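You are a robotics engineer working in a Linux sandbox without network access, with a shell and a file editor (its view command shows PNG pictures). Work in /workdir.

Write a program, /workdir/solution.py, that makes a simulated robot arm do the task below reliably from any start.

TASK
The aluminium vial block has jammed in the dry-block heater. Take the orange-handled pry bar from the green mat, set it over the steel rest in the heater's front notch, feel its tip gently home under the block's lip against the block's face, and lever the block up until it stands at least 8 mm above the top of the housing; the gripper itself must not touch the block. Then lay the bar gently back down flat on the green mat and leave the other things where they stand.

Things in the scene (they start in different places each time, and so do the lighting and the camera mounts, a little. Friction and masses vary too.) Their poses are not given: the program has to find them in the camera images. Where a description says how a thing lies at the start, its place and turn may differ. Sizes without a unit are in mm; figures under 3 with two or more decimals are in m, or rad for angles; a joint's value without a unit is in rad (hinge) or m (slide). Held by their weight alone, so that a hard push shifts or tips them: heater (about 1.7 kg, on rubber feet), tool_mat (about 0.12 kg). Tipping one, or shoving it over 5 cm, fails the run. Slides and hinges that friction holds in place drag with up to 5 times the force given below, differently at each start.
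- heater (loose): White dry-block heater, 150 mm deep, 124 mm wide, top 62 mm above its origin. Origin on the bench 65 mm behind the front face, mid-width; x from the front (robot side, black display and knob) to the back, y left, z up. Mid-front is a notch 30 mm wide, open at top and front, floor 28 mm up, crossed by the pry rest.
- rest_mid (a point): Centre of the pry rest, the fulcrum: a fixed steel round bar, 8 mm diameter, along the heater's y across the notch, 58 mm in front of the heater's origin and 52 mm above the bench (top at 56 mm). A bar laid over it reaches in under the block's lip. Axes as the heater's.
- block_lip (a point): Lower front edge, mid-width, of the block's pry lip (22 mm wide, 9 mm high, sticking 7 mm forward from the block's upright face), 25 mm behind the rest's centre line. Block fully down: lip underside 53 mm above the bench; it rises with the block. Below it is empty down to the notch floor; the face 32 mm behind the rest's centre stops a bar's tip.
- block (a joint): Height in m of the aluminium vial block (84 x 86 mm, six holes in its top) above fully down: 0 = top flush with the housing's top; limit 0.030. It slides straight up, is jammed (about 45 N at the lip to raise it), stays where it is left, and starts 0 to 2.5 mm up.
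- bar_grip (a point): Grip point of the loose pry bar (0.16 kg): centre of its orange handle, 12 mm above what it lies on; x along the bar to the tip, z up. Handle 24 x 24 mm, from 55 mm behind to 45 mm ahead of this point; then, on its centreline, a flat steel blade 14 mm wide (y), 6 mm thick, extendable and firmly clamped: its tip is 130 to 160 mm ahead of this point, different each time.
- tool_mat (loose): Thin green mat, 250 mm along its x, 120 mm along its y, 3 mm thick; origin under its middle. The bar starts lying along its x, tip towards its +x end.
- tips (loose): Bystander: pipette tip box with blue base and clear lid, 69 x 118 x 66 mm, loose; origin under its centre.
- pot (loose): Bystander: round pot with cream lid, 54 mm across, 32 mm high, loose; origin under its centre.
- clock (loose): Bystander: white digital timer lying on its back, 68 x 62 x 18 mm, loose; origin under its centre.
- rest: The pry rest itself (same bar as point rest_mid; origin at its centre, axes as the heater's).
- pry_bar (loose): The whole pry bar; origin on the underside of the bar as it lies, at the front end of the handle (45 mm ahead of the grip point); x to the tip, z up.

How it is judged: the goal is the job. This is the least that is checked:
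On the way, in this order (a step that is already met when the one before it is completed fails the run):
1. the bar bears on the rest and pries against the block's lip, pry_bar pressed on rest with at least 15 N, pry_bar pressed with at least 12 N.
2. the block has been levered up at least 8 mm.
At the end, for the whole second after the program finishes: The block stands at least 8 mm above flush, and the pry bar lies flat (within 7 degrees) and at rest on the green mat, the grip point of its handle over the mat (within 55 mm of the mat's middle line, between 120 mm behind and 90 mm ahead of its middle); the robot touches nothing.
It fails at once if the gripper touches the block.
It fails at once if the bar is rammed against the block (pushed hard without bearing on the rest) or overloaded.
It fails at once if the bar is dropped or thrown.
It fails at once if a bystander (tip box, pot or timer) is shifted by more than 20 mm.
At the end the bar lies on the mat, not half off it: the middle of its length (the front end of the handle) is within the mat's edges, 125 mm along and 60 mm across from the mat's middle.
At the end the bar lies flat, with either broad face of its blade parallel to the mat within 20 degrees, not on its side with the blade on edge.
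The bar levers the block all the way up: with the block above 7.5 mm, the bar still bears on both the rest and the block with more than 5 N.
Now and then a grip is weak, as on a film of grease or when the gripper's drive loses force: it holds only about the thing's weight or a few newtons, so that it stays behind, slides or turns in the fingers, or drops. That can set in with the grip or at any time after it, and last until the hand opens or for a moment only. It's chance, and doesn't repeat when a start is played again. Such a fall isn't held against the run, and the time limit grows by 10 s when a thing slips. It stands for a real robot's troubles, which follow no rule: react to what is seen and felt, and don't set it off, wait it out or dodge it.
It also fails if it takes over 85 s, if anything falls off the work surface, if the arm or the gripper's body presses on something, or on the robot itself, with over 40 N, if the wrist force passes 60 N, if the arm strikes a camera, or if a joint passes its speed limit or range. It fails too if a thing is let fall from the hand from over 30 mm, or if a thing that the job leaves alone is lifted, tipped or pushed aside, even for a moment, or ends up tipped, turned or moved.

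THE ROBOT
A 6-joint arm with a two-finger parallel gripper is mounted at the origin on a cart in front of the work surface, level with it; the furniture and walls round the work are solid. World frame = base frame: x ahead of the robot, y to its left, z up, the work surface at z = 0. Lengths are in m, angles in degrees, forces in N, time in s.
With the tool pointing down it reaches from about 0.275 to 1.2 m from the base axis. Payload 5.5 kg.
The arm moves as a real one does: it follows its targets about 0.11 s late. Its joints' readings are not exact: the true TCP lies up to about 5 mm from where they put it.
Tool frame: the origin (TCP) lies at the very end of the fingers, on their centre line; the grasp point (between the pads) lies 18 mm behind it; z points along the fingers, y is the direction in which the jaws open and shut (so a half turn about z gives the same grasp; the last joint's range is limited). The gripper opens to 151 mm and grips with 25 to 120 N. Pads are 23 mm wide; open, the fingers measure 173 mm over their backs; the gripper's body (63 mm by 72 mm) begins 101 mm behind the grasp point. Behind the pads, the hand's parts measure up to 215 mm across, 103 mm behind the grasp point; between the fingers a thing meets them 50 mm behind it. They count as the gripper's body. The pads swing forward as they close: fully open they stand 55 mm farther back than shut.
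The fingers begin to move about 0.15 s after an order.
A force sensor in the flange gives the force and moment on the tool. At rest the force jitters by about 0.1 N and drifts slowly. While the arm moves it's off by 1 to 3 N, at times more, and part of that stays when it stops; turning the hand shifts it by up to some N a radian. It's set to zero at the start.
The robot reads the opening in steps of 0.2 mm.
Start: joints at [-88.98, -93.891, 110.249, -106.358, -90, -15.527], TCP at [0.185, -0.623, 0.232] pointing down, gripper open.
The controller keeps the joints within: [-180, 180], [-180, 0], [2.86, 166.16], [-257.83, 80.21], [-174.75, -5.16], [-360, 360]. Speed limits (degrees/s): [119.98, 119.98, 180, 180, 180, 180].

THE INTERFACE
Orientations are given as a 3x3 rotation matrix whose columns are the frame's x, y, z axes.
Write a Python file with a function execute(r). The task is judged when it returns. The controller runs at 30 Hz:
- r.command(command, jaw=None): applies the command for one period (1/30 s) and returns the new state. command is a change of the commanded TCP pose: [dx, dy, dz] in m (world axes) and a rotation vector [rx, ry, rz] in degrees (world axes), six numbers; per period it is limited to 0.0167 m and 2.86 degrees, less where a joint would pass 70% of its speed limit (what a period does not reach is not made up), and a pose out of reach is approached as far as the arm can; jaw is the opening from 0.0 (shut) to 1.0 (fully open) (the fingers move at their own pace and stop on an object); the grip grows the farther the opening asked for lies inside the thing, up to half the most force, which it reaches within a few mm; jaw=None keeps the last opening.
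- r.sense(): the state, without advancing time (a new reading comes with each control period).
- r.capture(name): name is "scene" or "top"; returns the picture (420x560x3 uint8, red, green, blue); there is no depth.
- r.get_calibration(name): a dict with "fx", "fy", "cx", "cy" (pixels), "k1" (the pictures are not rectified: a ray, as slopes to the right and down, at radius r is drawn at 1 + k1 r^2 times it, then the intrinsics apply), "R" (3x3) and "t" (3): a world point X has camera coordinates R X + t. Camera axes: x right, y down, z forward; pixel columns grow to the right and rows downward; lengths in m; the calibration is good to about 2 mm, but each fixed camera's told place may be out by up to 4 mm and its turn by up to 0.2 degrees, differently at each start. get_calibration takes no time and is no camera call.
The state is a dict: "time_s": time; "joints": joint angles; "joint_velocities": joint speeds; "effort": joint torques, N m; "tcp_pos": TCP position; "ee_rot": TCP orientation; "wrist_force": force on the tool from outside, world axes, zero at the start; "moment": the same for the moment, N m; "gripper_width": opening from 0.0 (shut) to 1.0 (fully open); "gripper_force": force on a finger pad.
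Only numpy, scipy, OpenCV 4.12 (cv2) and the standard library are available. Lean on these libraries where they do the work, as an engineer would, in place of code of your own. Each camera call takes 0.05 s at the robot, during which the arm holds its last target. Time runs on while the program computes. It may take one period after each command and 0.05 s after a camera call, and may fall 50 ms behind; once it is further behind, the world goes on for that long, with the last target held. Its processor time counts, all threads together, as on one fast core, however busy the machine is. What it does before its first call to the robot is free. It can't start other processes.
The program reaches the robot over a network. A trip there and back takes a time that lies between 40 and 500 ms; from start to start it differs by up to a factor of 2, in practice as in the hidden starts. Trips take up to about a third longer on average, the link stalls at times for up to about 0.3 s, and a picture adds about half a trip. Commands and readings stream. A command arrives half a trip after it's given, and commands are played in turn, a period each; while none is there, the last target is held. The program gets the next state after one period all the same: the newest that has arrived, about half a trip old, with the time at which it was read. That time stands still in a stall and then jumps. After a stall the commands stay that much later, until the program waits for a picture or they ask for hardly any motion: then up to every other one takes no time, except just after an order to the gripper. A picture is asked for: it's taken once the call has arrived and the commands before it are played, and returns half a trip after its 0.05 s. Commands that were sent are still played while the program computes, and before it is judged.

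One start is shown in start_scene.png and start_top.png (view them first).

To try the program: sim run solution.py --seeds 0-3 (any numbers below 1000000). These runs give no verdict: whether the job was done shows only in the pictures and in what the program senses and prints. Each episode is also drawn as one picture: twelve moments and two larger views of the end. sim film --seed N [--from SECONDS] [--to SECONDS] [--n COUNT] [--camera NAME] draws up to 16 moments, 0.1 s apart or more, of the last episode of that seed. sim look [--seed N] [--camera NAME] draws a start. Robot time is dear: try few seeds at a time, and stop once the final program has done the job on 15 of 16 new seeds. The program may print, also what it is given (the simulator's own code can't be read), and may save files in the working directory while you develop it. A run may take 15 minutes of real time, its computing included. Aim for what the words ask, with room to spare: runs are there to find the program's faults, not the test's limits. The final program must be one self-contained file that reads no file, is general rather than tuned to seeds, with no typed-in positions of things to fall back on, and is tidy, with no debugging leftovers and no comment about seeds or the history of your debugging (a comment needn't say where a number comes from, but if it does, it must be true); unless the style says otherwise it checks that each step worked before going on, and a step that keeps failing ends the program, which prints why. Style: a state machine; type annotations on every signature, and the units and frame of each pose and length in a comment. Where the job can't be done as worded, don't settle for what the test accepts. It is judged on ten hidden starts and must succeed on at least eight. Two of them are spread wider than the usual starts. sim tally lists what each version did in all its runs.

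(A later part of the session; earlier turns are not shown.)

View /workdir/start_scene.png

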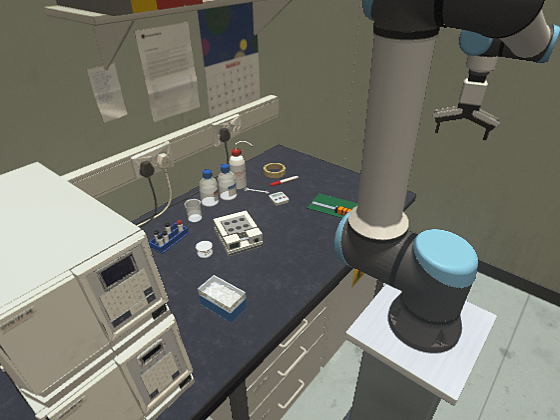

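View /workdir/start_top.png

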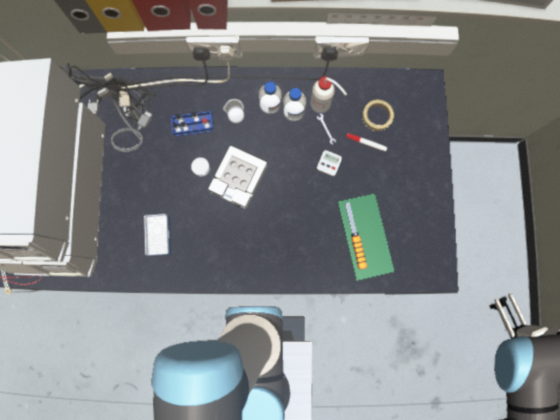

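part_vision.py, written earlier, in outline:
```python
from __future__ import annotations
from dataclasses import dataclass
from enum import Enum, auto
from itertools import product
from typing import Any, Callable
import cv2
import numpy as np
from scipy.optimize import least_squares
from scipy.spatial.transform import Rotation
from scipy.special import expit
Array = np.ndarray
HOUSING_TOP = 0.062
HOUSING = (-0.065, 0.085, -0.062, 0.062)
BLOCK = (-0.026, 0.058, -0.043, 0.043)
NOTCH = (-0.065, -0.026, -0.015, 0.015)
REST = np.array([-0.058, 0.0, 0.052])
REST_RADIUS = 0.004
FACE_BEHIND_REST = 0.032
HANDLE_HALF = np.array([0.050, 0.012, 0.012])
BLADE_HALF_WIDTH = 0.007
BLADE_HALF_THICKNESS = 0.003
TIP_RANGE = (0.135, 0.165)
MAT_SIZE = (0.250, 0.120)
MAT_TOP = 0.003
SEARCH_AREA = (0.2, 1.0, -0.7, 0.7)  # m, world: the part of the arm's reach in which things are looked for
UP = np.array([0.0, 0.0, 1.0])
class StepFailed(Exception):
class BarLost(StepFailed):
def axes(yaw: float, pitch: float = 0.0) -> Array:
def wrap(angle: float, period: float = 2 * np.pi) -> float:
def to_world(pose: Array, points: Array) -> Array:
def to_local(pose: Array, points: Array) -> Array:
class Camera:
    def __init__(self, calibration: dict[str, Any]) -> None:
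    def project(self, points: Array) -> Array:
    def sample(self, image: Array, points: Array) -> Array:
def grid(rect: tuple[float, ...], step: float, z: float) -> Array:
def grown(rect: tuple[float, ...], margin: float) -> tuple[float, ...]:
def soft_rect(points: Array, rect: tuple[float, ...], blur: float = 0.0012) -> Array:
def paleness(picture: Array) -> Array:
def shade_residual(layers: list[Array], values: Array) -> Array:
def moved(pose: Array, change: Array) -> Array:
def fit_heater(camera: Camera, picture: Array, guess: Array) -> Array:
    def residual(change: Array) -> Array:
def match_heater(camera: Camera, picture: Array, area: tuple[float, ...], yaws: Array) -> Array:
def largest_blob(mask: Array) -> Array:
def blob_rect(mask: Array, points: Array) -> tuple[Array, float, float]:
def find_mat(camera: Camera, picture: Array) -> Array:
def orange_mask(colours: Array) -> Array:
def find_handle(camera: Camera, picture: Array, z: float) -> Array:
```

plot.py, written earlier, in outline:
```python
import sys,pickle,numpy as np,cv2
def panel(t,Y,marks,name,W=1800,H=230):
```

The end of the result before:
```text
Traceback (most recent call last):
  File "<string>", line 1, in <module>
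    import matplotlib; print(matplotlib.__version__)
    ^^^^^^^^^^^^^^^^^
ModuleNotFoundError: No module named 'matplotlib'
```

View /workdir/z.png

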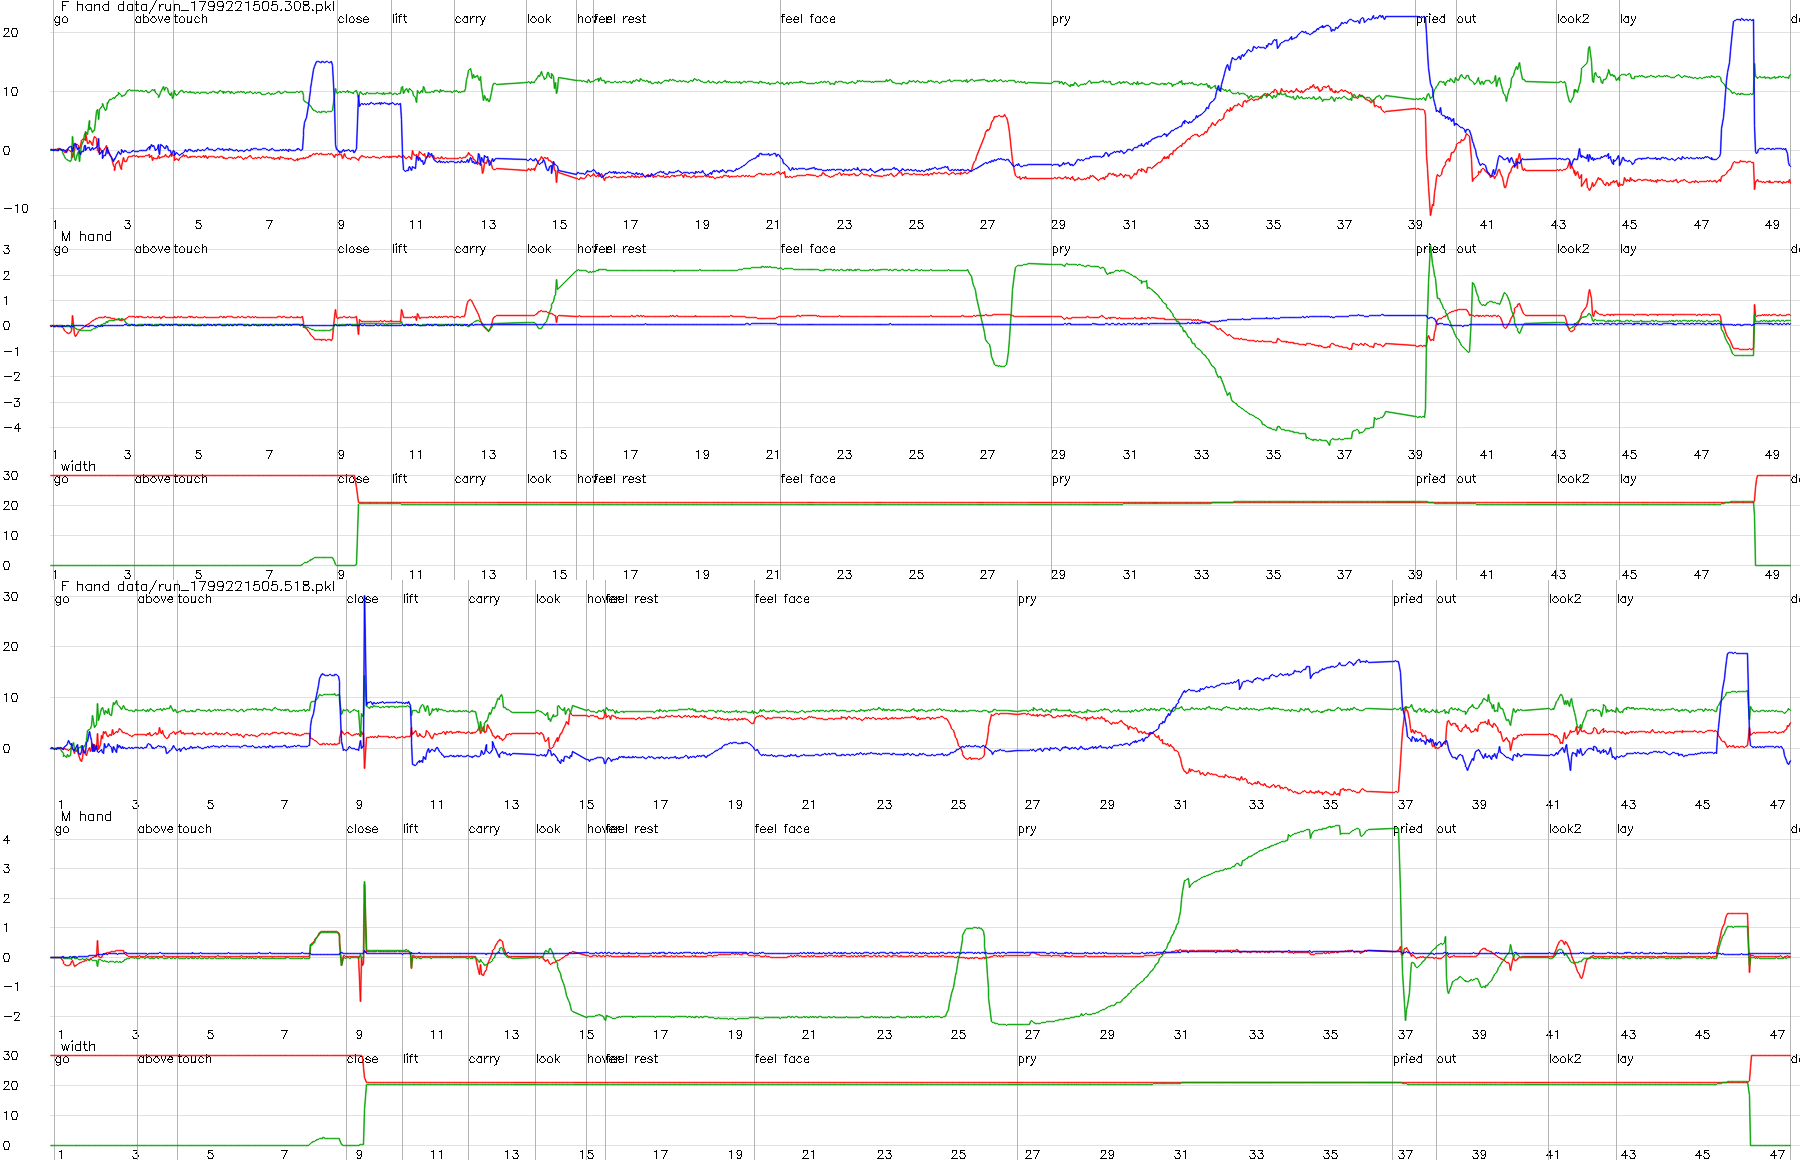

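```bash
cd /workdir; cat > t2.py <<'E'
from part_vision import *
from plot import load
import glob,sys
np.set_printoptions(precision=4,suppress=True)
rows=[]
for f in sorted(glob.glob('data/run_*.pkl'))[:2]:
    d=load(f);C={n:Camera(d['cal'][n]) for n in d['cal']}
    h=match_heater(C['top'],d['pics'][0][2],(0.3,0.9,-0.5,0.5),np.radians(np.arange(-72,73,8)))
    row=[]
    for n,i,im,st in d['pics']:
        u=C[n].project(to_world(h,[-.1,0,.08])).astype(int)
        row.append(cv2.resize(im[u[1]-55:u[1]+55,u[0]-60:u[0]+60],None,fx=3.2,fy=3.2,interpolation=cv2.INTER_CUBIC))
        try: print(n,st['time_s'],match_heater(C[n],im,grown((h[0],h[0],h[1],h[1]),0.024),[h[3]])-h)
        except Exception as e: print(e)
    rows+=[np.hstack(row[:5]),np.hstack(row[5:10])]
    # COM
    for a,b in(('touch','close'),):pass
    mk=dict((m,i) for i,m in d['marks'])
    i0=mk['close']; i1=mk['carry']
    for k in 'FM': print(k,d['R'][i0].T@(d[k][i1-12:i1].mean(0)-d[k][i0:i0+8].mean(0)))
cv2.imwrite('z.png',np.vstack(rows)[...,::-1])
E
python3 t2.py; sim film --seed 0 --from 27 --to 42 --n 6
```

View /workdir/z.png

```text
top 0.2667 [ 0.0002  0.      0.     -0.0001  0.    ]
scene 0.6833 [-0.0116  0.0017  0.      0.0001  0.    ]
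top 13.8917 [ 0.0002  0.      0.     -0.      0.    ]
scene 14.2667 [-0.0116  0.0017  0.     -0.0001  0.    ]
scene 15.6583 [-0.0116  0.0016  0.      0.0015  0.    ]
scene 28.9917 [-0.0116  0.0017  0.      0.0004  0.    ]
scene 38.8083 [-0.0117  0.0019  0.     -0.0008  0.    ]
top 39.1667 [ 0.0001 -0.      0.     -0.0003  0.    ]
top 42.7167 [ 0.0001  0.      0.     -0.0002  0.    ]
scene 43.125 [-0.0116  0.0019  0.      0.0007  0.    ]
F [-0.4724 -0.1503  1.8462]
M [ 0.0173 -0.0121 -0.0017]
top 0.2167 [0.0001 0.     0.     0.0002 0.    ]
scene 0.5 [0.0007 0.0011 0.     0.0016 0.    ]
top 13.5333 [0.0001 0.     0.     0.0002 0.    ]
scene 13.8083 [0.0007 0.0011 0.     0.0014 0.    ]
scene 15.1917 [0.0007 0.0011 0.     0.0028 0.    ]
scene 26.8 [ 0.0005  0.0011  0.     -0.0007  0.    ]
scene 36.5667 [0.0007 0.001  0.     0.001  0.    ]
top 36.85 [-0.0001  0.      0.     -0.0003  0.    ]
top 40.7333 [-0.      0.      0.      0.0001  0.    ]
scene 41.025 [0.0008 0.001  0.     0.0017 0.    ]
F [0.3291 0.1196 1.4836]
M [-0.0051 -0.003   0.0032]
picture: /workdir/pics/part_0_0.png
```

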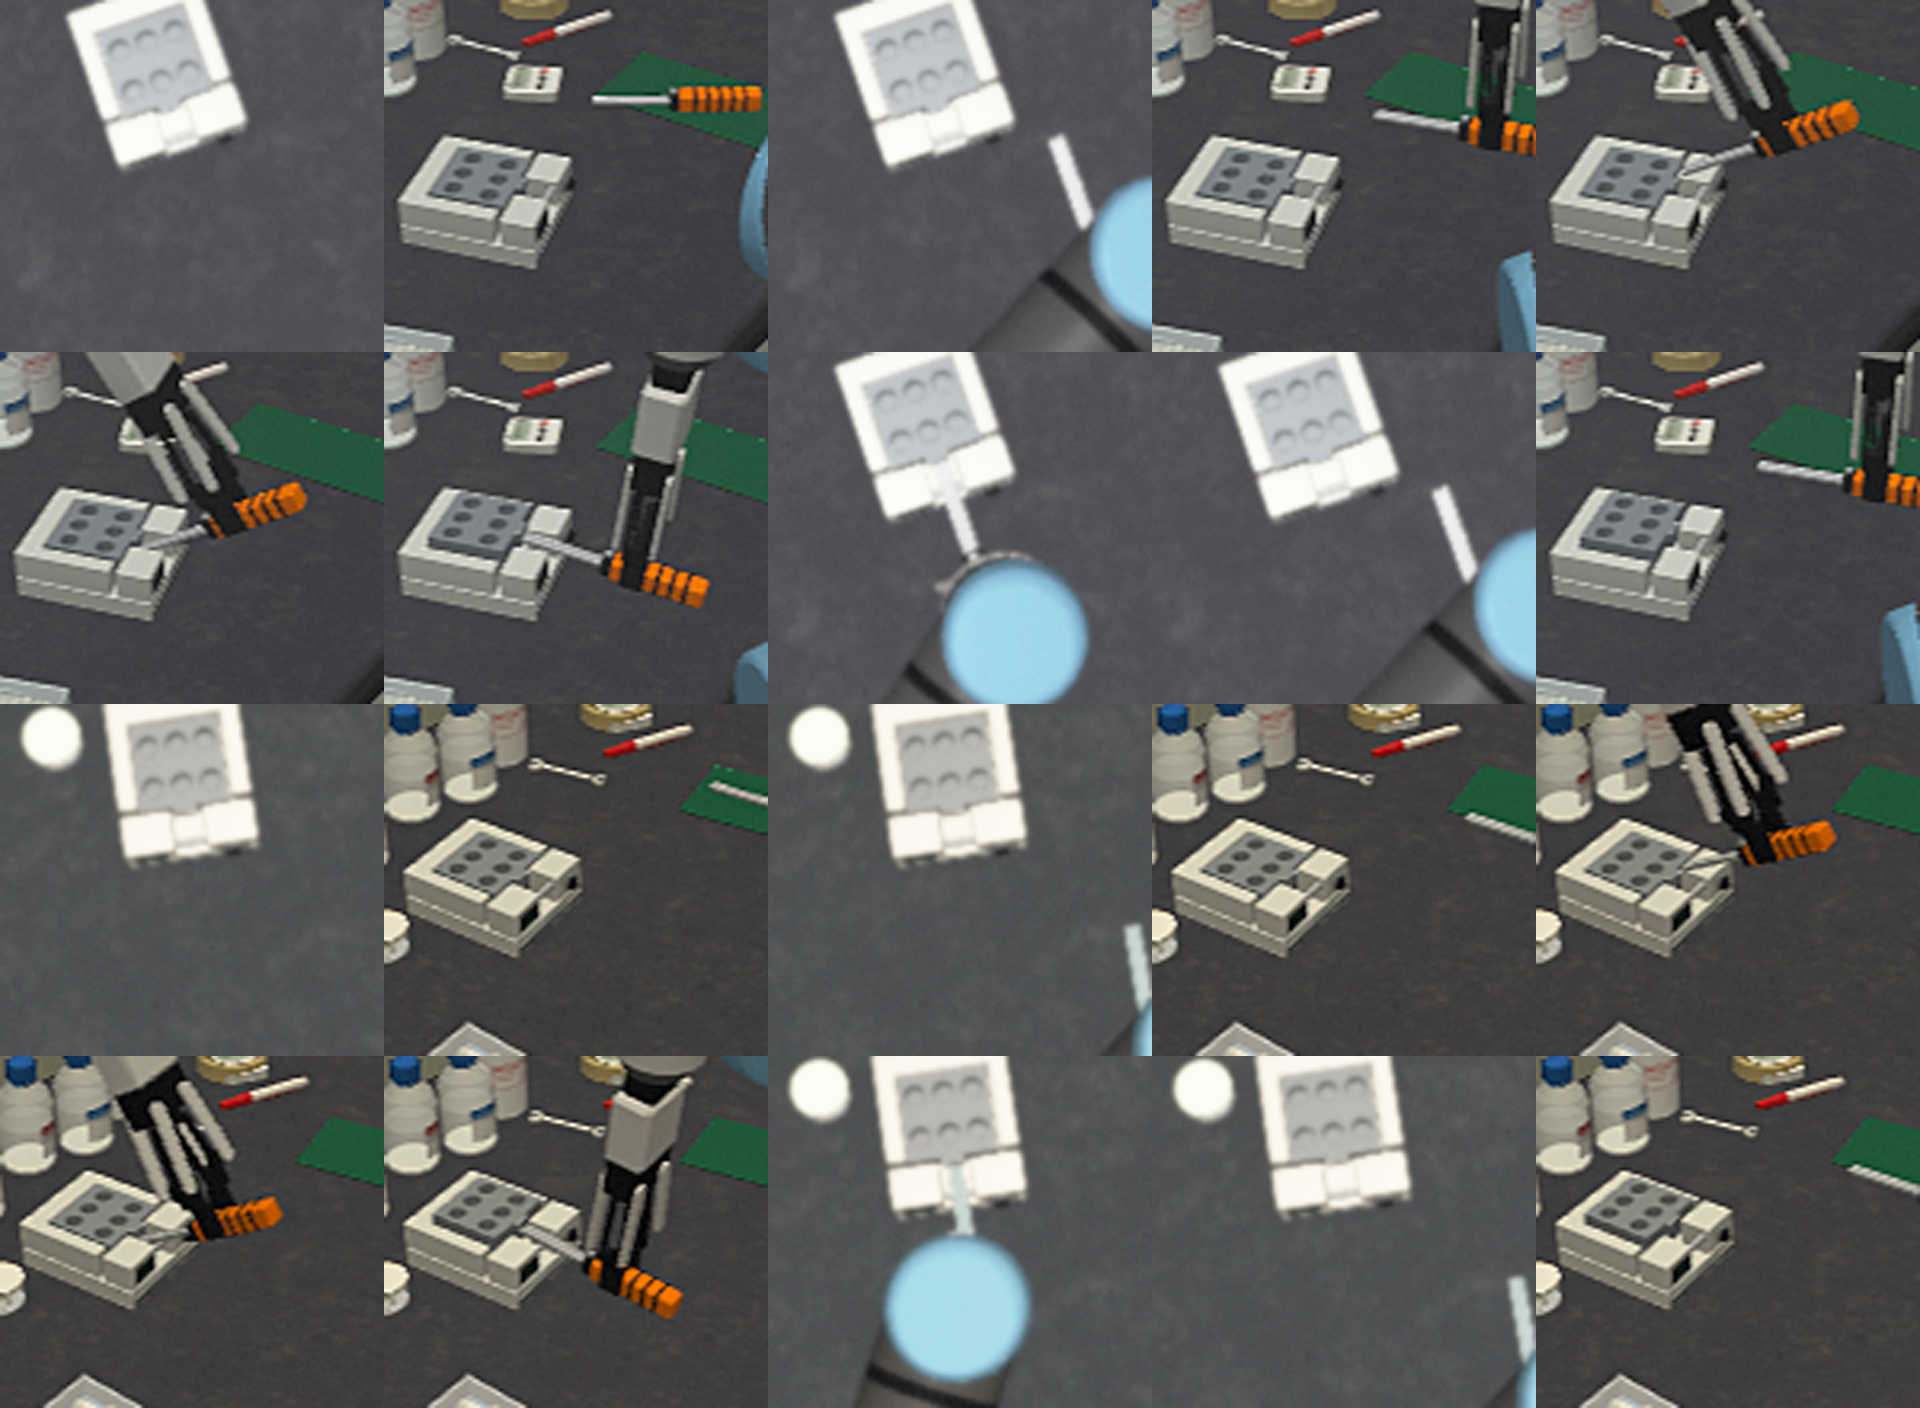

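```bash
cd /workdir; cat > t3.py <<'E'
from part_vision import *
from plot import load
import glob,sys,time
np.set_printoptions(precision=4,suppress=True)
def rise(cam,im0,h0,im,h):
    g=grid(grown(BLOCK,-0.004),.002,HOUSING_TOP)
    ref=cam.sample(paleness(im0),to_world(h0,g));pale=paleness(im)
    zs=np.arange(-.002,.025,.00025)
    sc=[cv2.matchTemplate(cam.sample(pale,to_world(h,g+UP*z)),ref,cv2.TM_CCOEFF_NORMED)[0,0] for z in zs]
    return zs[np.argmax(sc)],max(sc)
for f in sorted(glob.glob('data/run_*.pkl'))[:2]:
    d=load(f);C={n:Camera(d['cal'][n]) for n in d['cal']};c=C['scene']
    h=match_heater(C['top'],d['pics'][0][2],(0.3,0.9,-0.5,0.5),np.radians(np.arange(-72,73,8)))
    im0=d['pics'][1][2];h0=match_heater(c,im0,grown((h[0],h[0],h[1],h[1]),0.024),[h[3]])
    for n,i,im,st in d['pics']:
        if n=='scene': t=time.process_time();print(st['time_s'],rise(c,im0,h0,im,h0),time.process_time()-t)
    mk=dict((m,i) for i,m in d['marks']);i0=mk['pry']
    P=d['p'][0]+np.cumsum(d['c'][:,:3],0)
    for i in range(i0,mk['pried'],15):
        R=d['R'][i];print(round(np.degrees(np.arcsin(abs(R[2,0]))),1),R.T@(d['F'][i]-d['F'][i0]))
    print('dt',np.unique(np.round(np.diff(d['t']),2),return_counts=True))
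    i=mk['lift'];print(np.c_[P[i:i+32,2],d['p'][i:i+32,2]].T)
E
python3 t3.py
```

```text
0.6833 (np.float64(0.0), np.float32(1.0)) 0.04873234000000015
14.2667 (np.float64(0.0), np.float32(0.99863386)) 0.05498060000000016
15.6583 (np.float64(0.0), np.float32(0.99869555)) 0.05781648000000006
28.9917 (np.float64(0.0), np.float32(0.99810606)) 0.053645900000000024
38.8083 (np.float64(0.00925), np.float32(0.9683149)) 0.054187479999999955
43.125 (np.float64(0.00925), np.float32(0.96932113)) 0.057276329999999875
32.0 [0. 0. 0.]
31.3 [-0.2003  0.6623  0.0728]
29.1 [-0.0233 -0.0234 -1.3384]
27.3 [-0.4482 -0.1666 -2.0943]
25.2 [ 0.0261 -0.1931 -2.5501]
22.9 [ 0.7392  0.0832 -3.9598]
20.7 [ 2.0422  0.3113 -5.6435]
18.5 [ 4.3041  0.0717 -7.1618]
16.3 [ 6.5721  0.2211 -8.9747]
13.9 [  8.4551   0.7167 -12.1837]
11.7 [ 10.8342   1.462  -18.5732]
9.5 [ 11.8442   2.0583 -21.1478]
7.2 [ 12.7221   2.2905 -21.7638]
5.0 [ 13.0252   1.9869 -22.8662]
2.8 [ 13.1547   2.2895 -24.6537]
0.6 [ 13.2624   2.693  -25.3285]
1.6 [ 12.506    2.469  -25.5415]
4.1 [ 11.4125   2.2869 -26.7451]
6.3 [ 10.8021   3.2581 -27.8375]
dt (array([0.  , 0.01, 0.02, 0.03, 0.04, 0.05, 0.06, 0.07, 0.08, 0.11, 0.12,
       0.19, 0.21, 0.22, 0.23, 0.49, 0.67, 0.84, 0.85]), array([ 45,  45, 199, 779, 123,  73,  47,  25,   9,   1,   1,   1,   1,
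         2,   1,   1,   1,   1,   2]))
[[0.0076 0.0088 0.0109 0.0137 0.0172 0.0214 0.0262 0.0314 0.0371 0.043
  0.0491 0.0552 0.0613 0.0672 0.0728 0.0781 0.0829 0.087  0.0906 0.0934
  0.0955 0.0967 0.0971 0.0971 0.0971 0.0971 0.0971 0.0971 0.0971 0.0971
  0.0971 0.0971]
 [0.0078 0.0078 0.0077 0.0078 0.0078 0.0078 0.0078 0.0078 0.0078 0.0079
  0.0079 0.008  0.0103 0.0126 0.0166 0.0184 0.0215 0.0262 0.034  0.0397
  0.0456 0.0514 0.0565 0.0588 0.0635 0.0717 0.0752 0.0787 0.0831 0.088
  0.0918 0.0941]]
0.5 (np.float64(0.0), np.float32(0.9999991)) 0.06139794999999992
13.8083 (np.float64(0.0), np.float32(0.99901205)) 0.05107003000000021
15.1917 (np.float64(0.0), np.float32(0.9988745)) 0.0506388499999999
26.8 (np.float64(0.0), np.float32(0.9990069)) 0.05235363999999998
36.5667 (np.float64(0.0105), np.float32(0.9624845)) 0.06234285999999978
41.025 (np.float64(0.0105), np.float32(0.9631886)) 0.06274602000000007
32.0 [0. 0. 0.]
31.1 [-0.2447 -0.2281 -0.2371]
28.8 [-0.0633 -0.162  -0.7285]
26.7 [-0.1158  0.1818 -1.2076]
24.4 [-0.6533  0.0499 -1.6594]
22.1 [-1.426  -0.1836 -2.1083]
19.9 [-2.3038 -0.0949 -2.881 ]
17.6 [-3.5628 -0.4463 -5.1564]
15.4 [-5.7943 -0.3139 -8.8582]
13.1 [-10.9047  -0.2364 -14.1577]
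10.9 [-11.2625  -0.6751 -14.9035]
8.6 [-11.1263  -0.6417 -15.5883]
6.4 [-12.033   -0.5066 -16.4459]
4.2 [-12.8436  -0.2622 -17.0486]
2.0 [-13.3827  -0.3241 -18.4219]
0.3 [-14.2732  -0.0016 -19.1009]
2.5 [-13.5487   0.1622 -19.1531]
4.7 [-14.178   -0.4904 -20.5105]
7.1 [-13.2946  -0.4848 -21.2109]
dt (array([0.  , 0.01, 0.02, 0.03, 0.04, 0.05, 0.06, 0.07, 0.08, 0.1 , 0.15,
       0.26, 0.38, 0.62, 0.66]), array([ 11,  21, 242, 716, 212,  76,  26,  13,   2,   2,   1,   1,   1,
         1,   2]))
[[0.0076 0.0088 0.0109 0.0137 0.0172 0.0214 0.0262 0.0314 0.0371 0.043
  0.0491 0.0552 0.0613 0.0672 0.0728 0.0781 0.0829 0.087  0.0906 0.0934
  0.0955 0.0967 0.0971 0.0971 0.0971 0.0971 0.0971 0.0971 0.0971 0.0971
  0.0971 0.0971]
 [0.0078 0.0078 0.0078 0.0078 0.0078 0.0078 0.0078 0.0079 0.0079 0.0081
  0.0103 0.0126 0.0149 0.0194 0.0227 0.0274 0.0313 0.0382 0.0456 0.0516
  0.0561 0.0606 0.0665 0.0734 0.0772 0.082  0.0861 0.0912 0.0931 0.095
  0.0961 0.0967]]
```

```bash
cd /workdir; cat > t4.py <<'E'
from part_vision import *
import pickle,glob
np.set_printoptions(precision=3,suppress=True)
a=[0,-.6127,-.57155,0,0,0];dd=[.1807,0,0,.17415,.11985,.11655];al=[np.pi/2,0,0,np.pi/2,-np.pi/2,0]
def fk(q):
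    T=np.diag([-1.,-1,1,1]);o=[]
    for i in range(6):
        c,s,ca,sa=np.cos(q[i]),np.sin(q[i]),np.cos(al[i]),np.sin(al[i])
        T=T@np.array([[c,-s*ca,s*sa,a[i]*c],[s,c*ca,-c*sa,a[i]*s],[0,sa,ca,dd[i]],[0,0,0,1]]);o.append(T)
    return o
q0=np.radians([-88.98,-93.891,110.249,-106.358,-90,-15.527]);T=fk(q0)[-1];print(T);tool=T[2,3]-.232;print(tool)
def ik(p,yaw,pitch):
    R=axes(yaw,pitch)
    def res(q):
        T=fk(q)[-1];return np.r_[T[:3,3]+tool*T[:3,2]-p,.3*(T[:3,2]+R[:,2])]
    f=least_squares(lambda q:res(np.r_[q,0]),np.radians([-20,-100,120,-110,-90]));return np.r_[f.x,0],f.cost
def segd(a,b,c,d):
    t=np.linspace(0,1,30)[:,None];return np.linalg.norm((a+t*(b-a))[:,None]-(c+t*(d-c))[None],axis=-1).min()
for x,z,yaw,p in[(.275,.03,0,0),(.365,.03,0,-10),(.365,.03,0,-17),(.33,.03,0,-10),(.33,.03,0,-14),(.33,.03,0,-18),(.35,.03,-35,-14),(.35,.03,35,-14),(.58,.13,0,32),(.62,.13,0,32)]:
    q,c=ik(np.array([x,0,z]),np.radians(yaw),np.radians(p));o=fk(q);n=o[0][:3,2]*-1
    n=n*np.sign(n[1]);u0=o[0][:3,3]+.176*n;u1=o[1][:3,3]+.176*n
    print(x,yaw,p,np.degrees(q[:5]),round(c,6),'wrist',o[4][:3,3],'upper-wrist1 %.3f upper-tool %.3f'%(segd(u0,u1,o[3][:3,3],o[4][:3,3]),segd(u0,u1,o[4][:3,3],np.array([x,0,z]))))
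d=pickle.load(open(sorted(glob.glob('data/g_*.pkl'))[3],'rb'))
A,B=d['top'][0].copy(),d['scene'][0].copy()
for z,col in((.55,(255,0,0)),(.65,(0,255,0)),(.75,(0,0,255))):
  x=0.364+.58*(1.41-z)
  for im,n in((A,'top'),(B,'scene')):
    cv2.polylines(im,[Camera(d[n+'_cal']).project(np.array([[x,y,z] for y in np.linspace(-.4,.5,10)])).astype(np.int32)],False,col)
  print(x,z)
cv2.imwrite('z.png',cv2.resize(np.vstack([A[:150],B[:200]]),None,fx=3,fy=3)[...,::-1])
E
python3 t4.py
```

View /workdir/z.png

```text
[[-0.959 -0.285  0.     0.185]
 [-0.285  0.959 -0.    -0.623]
 [-0.    -0.    -1.     0.514]
 [ 0.     0.     0.     1.   ]]
0.2824674016257668
0.275 0 0 [ -39.292 -137.981  154.427 -106.446  -90.   ] 0.0 wrist [0.275 0.    0.429] upper-wrist1 0.247 upper-tool 0.213
0.365 0 -10 [ -36.08  -130.542  155.4   -122.968  -84.13 ] 0.0 wrist [0.296 0.    0.423] upper-wrist1 0.238 upper-tool 0.271
0.365 0 -17 [ -44.528 -142.599  159.566 -119.262  -78.169] 0.0 wrist [0.248 0.    0.412] upper-wrist1 0.200 upper-tool 0.225
0.33 0 -10 [ -41.911 -140.462  157.072 -114.085  -83.339] 0.0 wrist [0.261 0.    0.423] upper-wrist1 0.223 upper-tool 0.225
0.33 0 -14 [ -48.238 -149.129  158.956 -109.255  -79.604] 0.0 wrist [0.233 0.    0.417] upper-wrist1 0.205 upper-tool 0.195
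0.33 0 -18 [ -57.409 -160.694  160.137  -99.37   -74.909] 0.0 wrist [ 0.207 -0.     0.409] upper-wrist1 0.194 upper-tool 0.158
0.35 -35 -14 [ -27.484 -133.503  157.969 -128.35   -91.813] 0.0 wrist [0.271 0.055 0.417] upper-wrist1 0.214 upper-tool 0.265
0.35 35 -14 [ -50.584 -136.603  155.679 -110.175  -76.042] 0.0 wrist [ 0.271 -0.055  0.417] upper-wrist1 0.236 upper-tool 0.226
0.58 0 32 [-12.711 -75.583 100.781 -83.834 -96.696] 0.0 wrist [0.791 0.    0.468] upper-wrist1 0.561 upper-tool 0.563
0.62 0 32 [-12.09  -72.061  96.09  -82.604 -96.373] 0.0 wrist [ 0.831 -0.     0.468] upper-wrist1 0.568 upper-tool 0.594
0.8627999999999999 0.55
0.8048 0.65
0.7467999999999999 0.75
```

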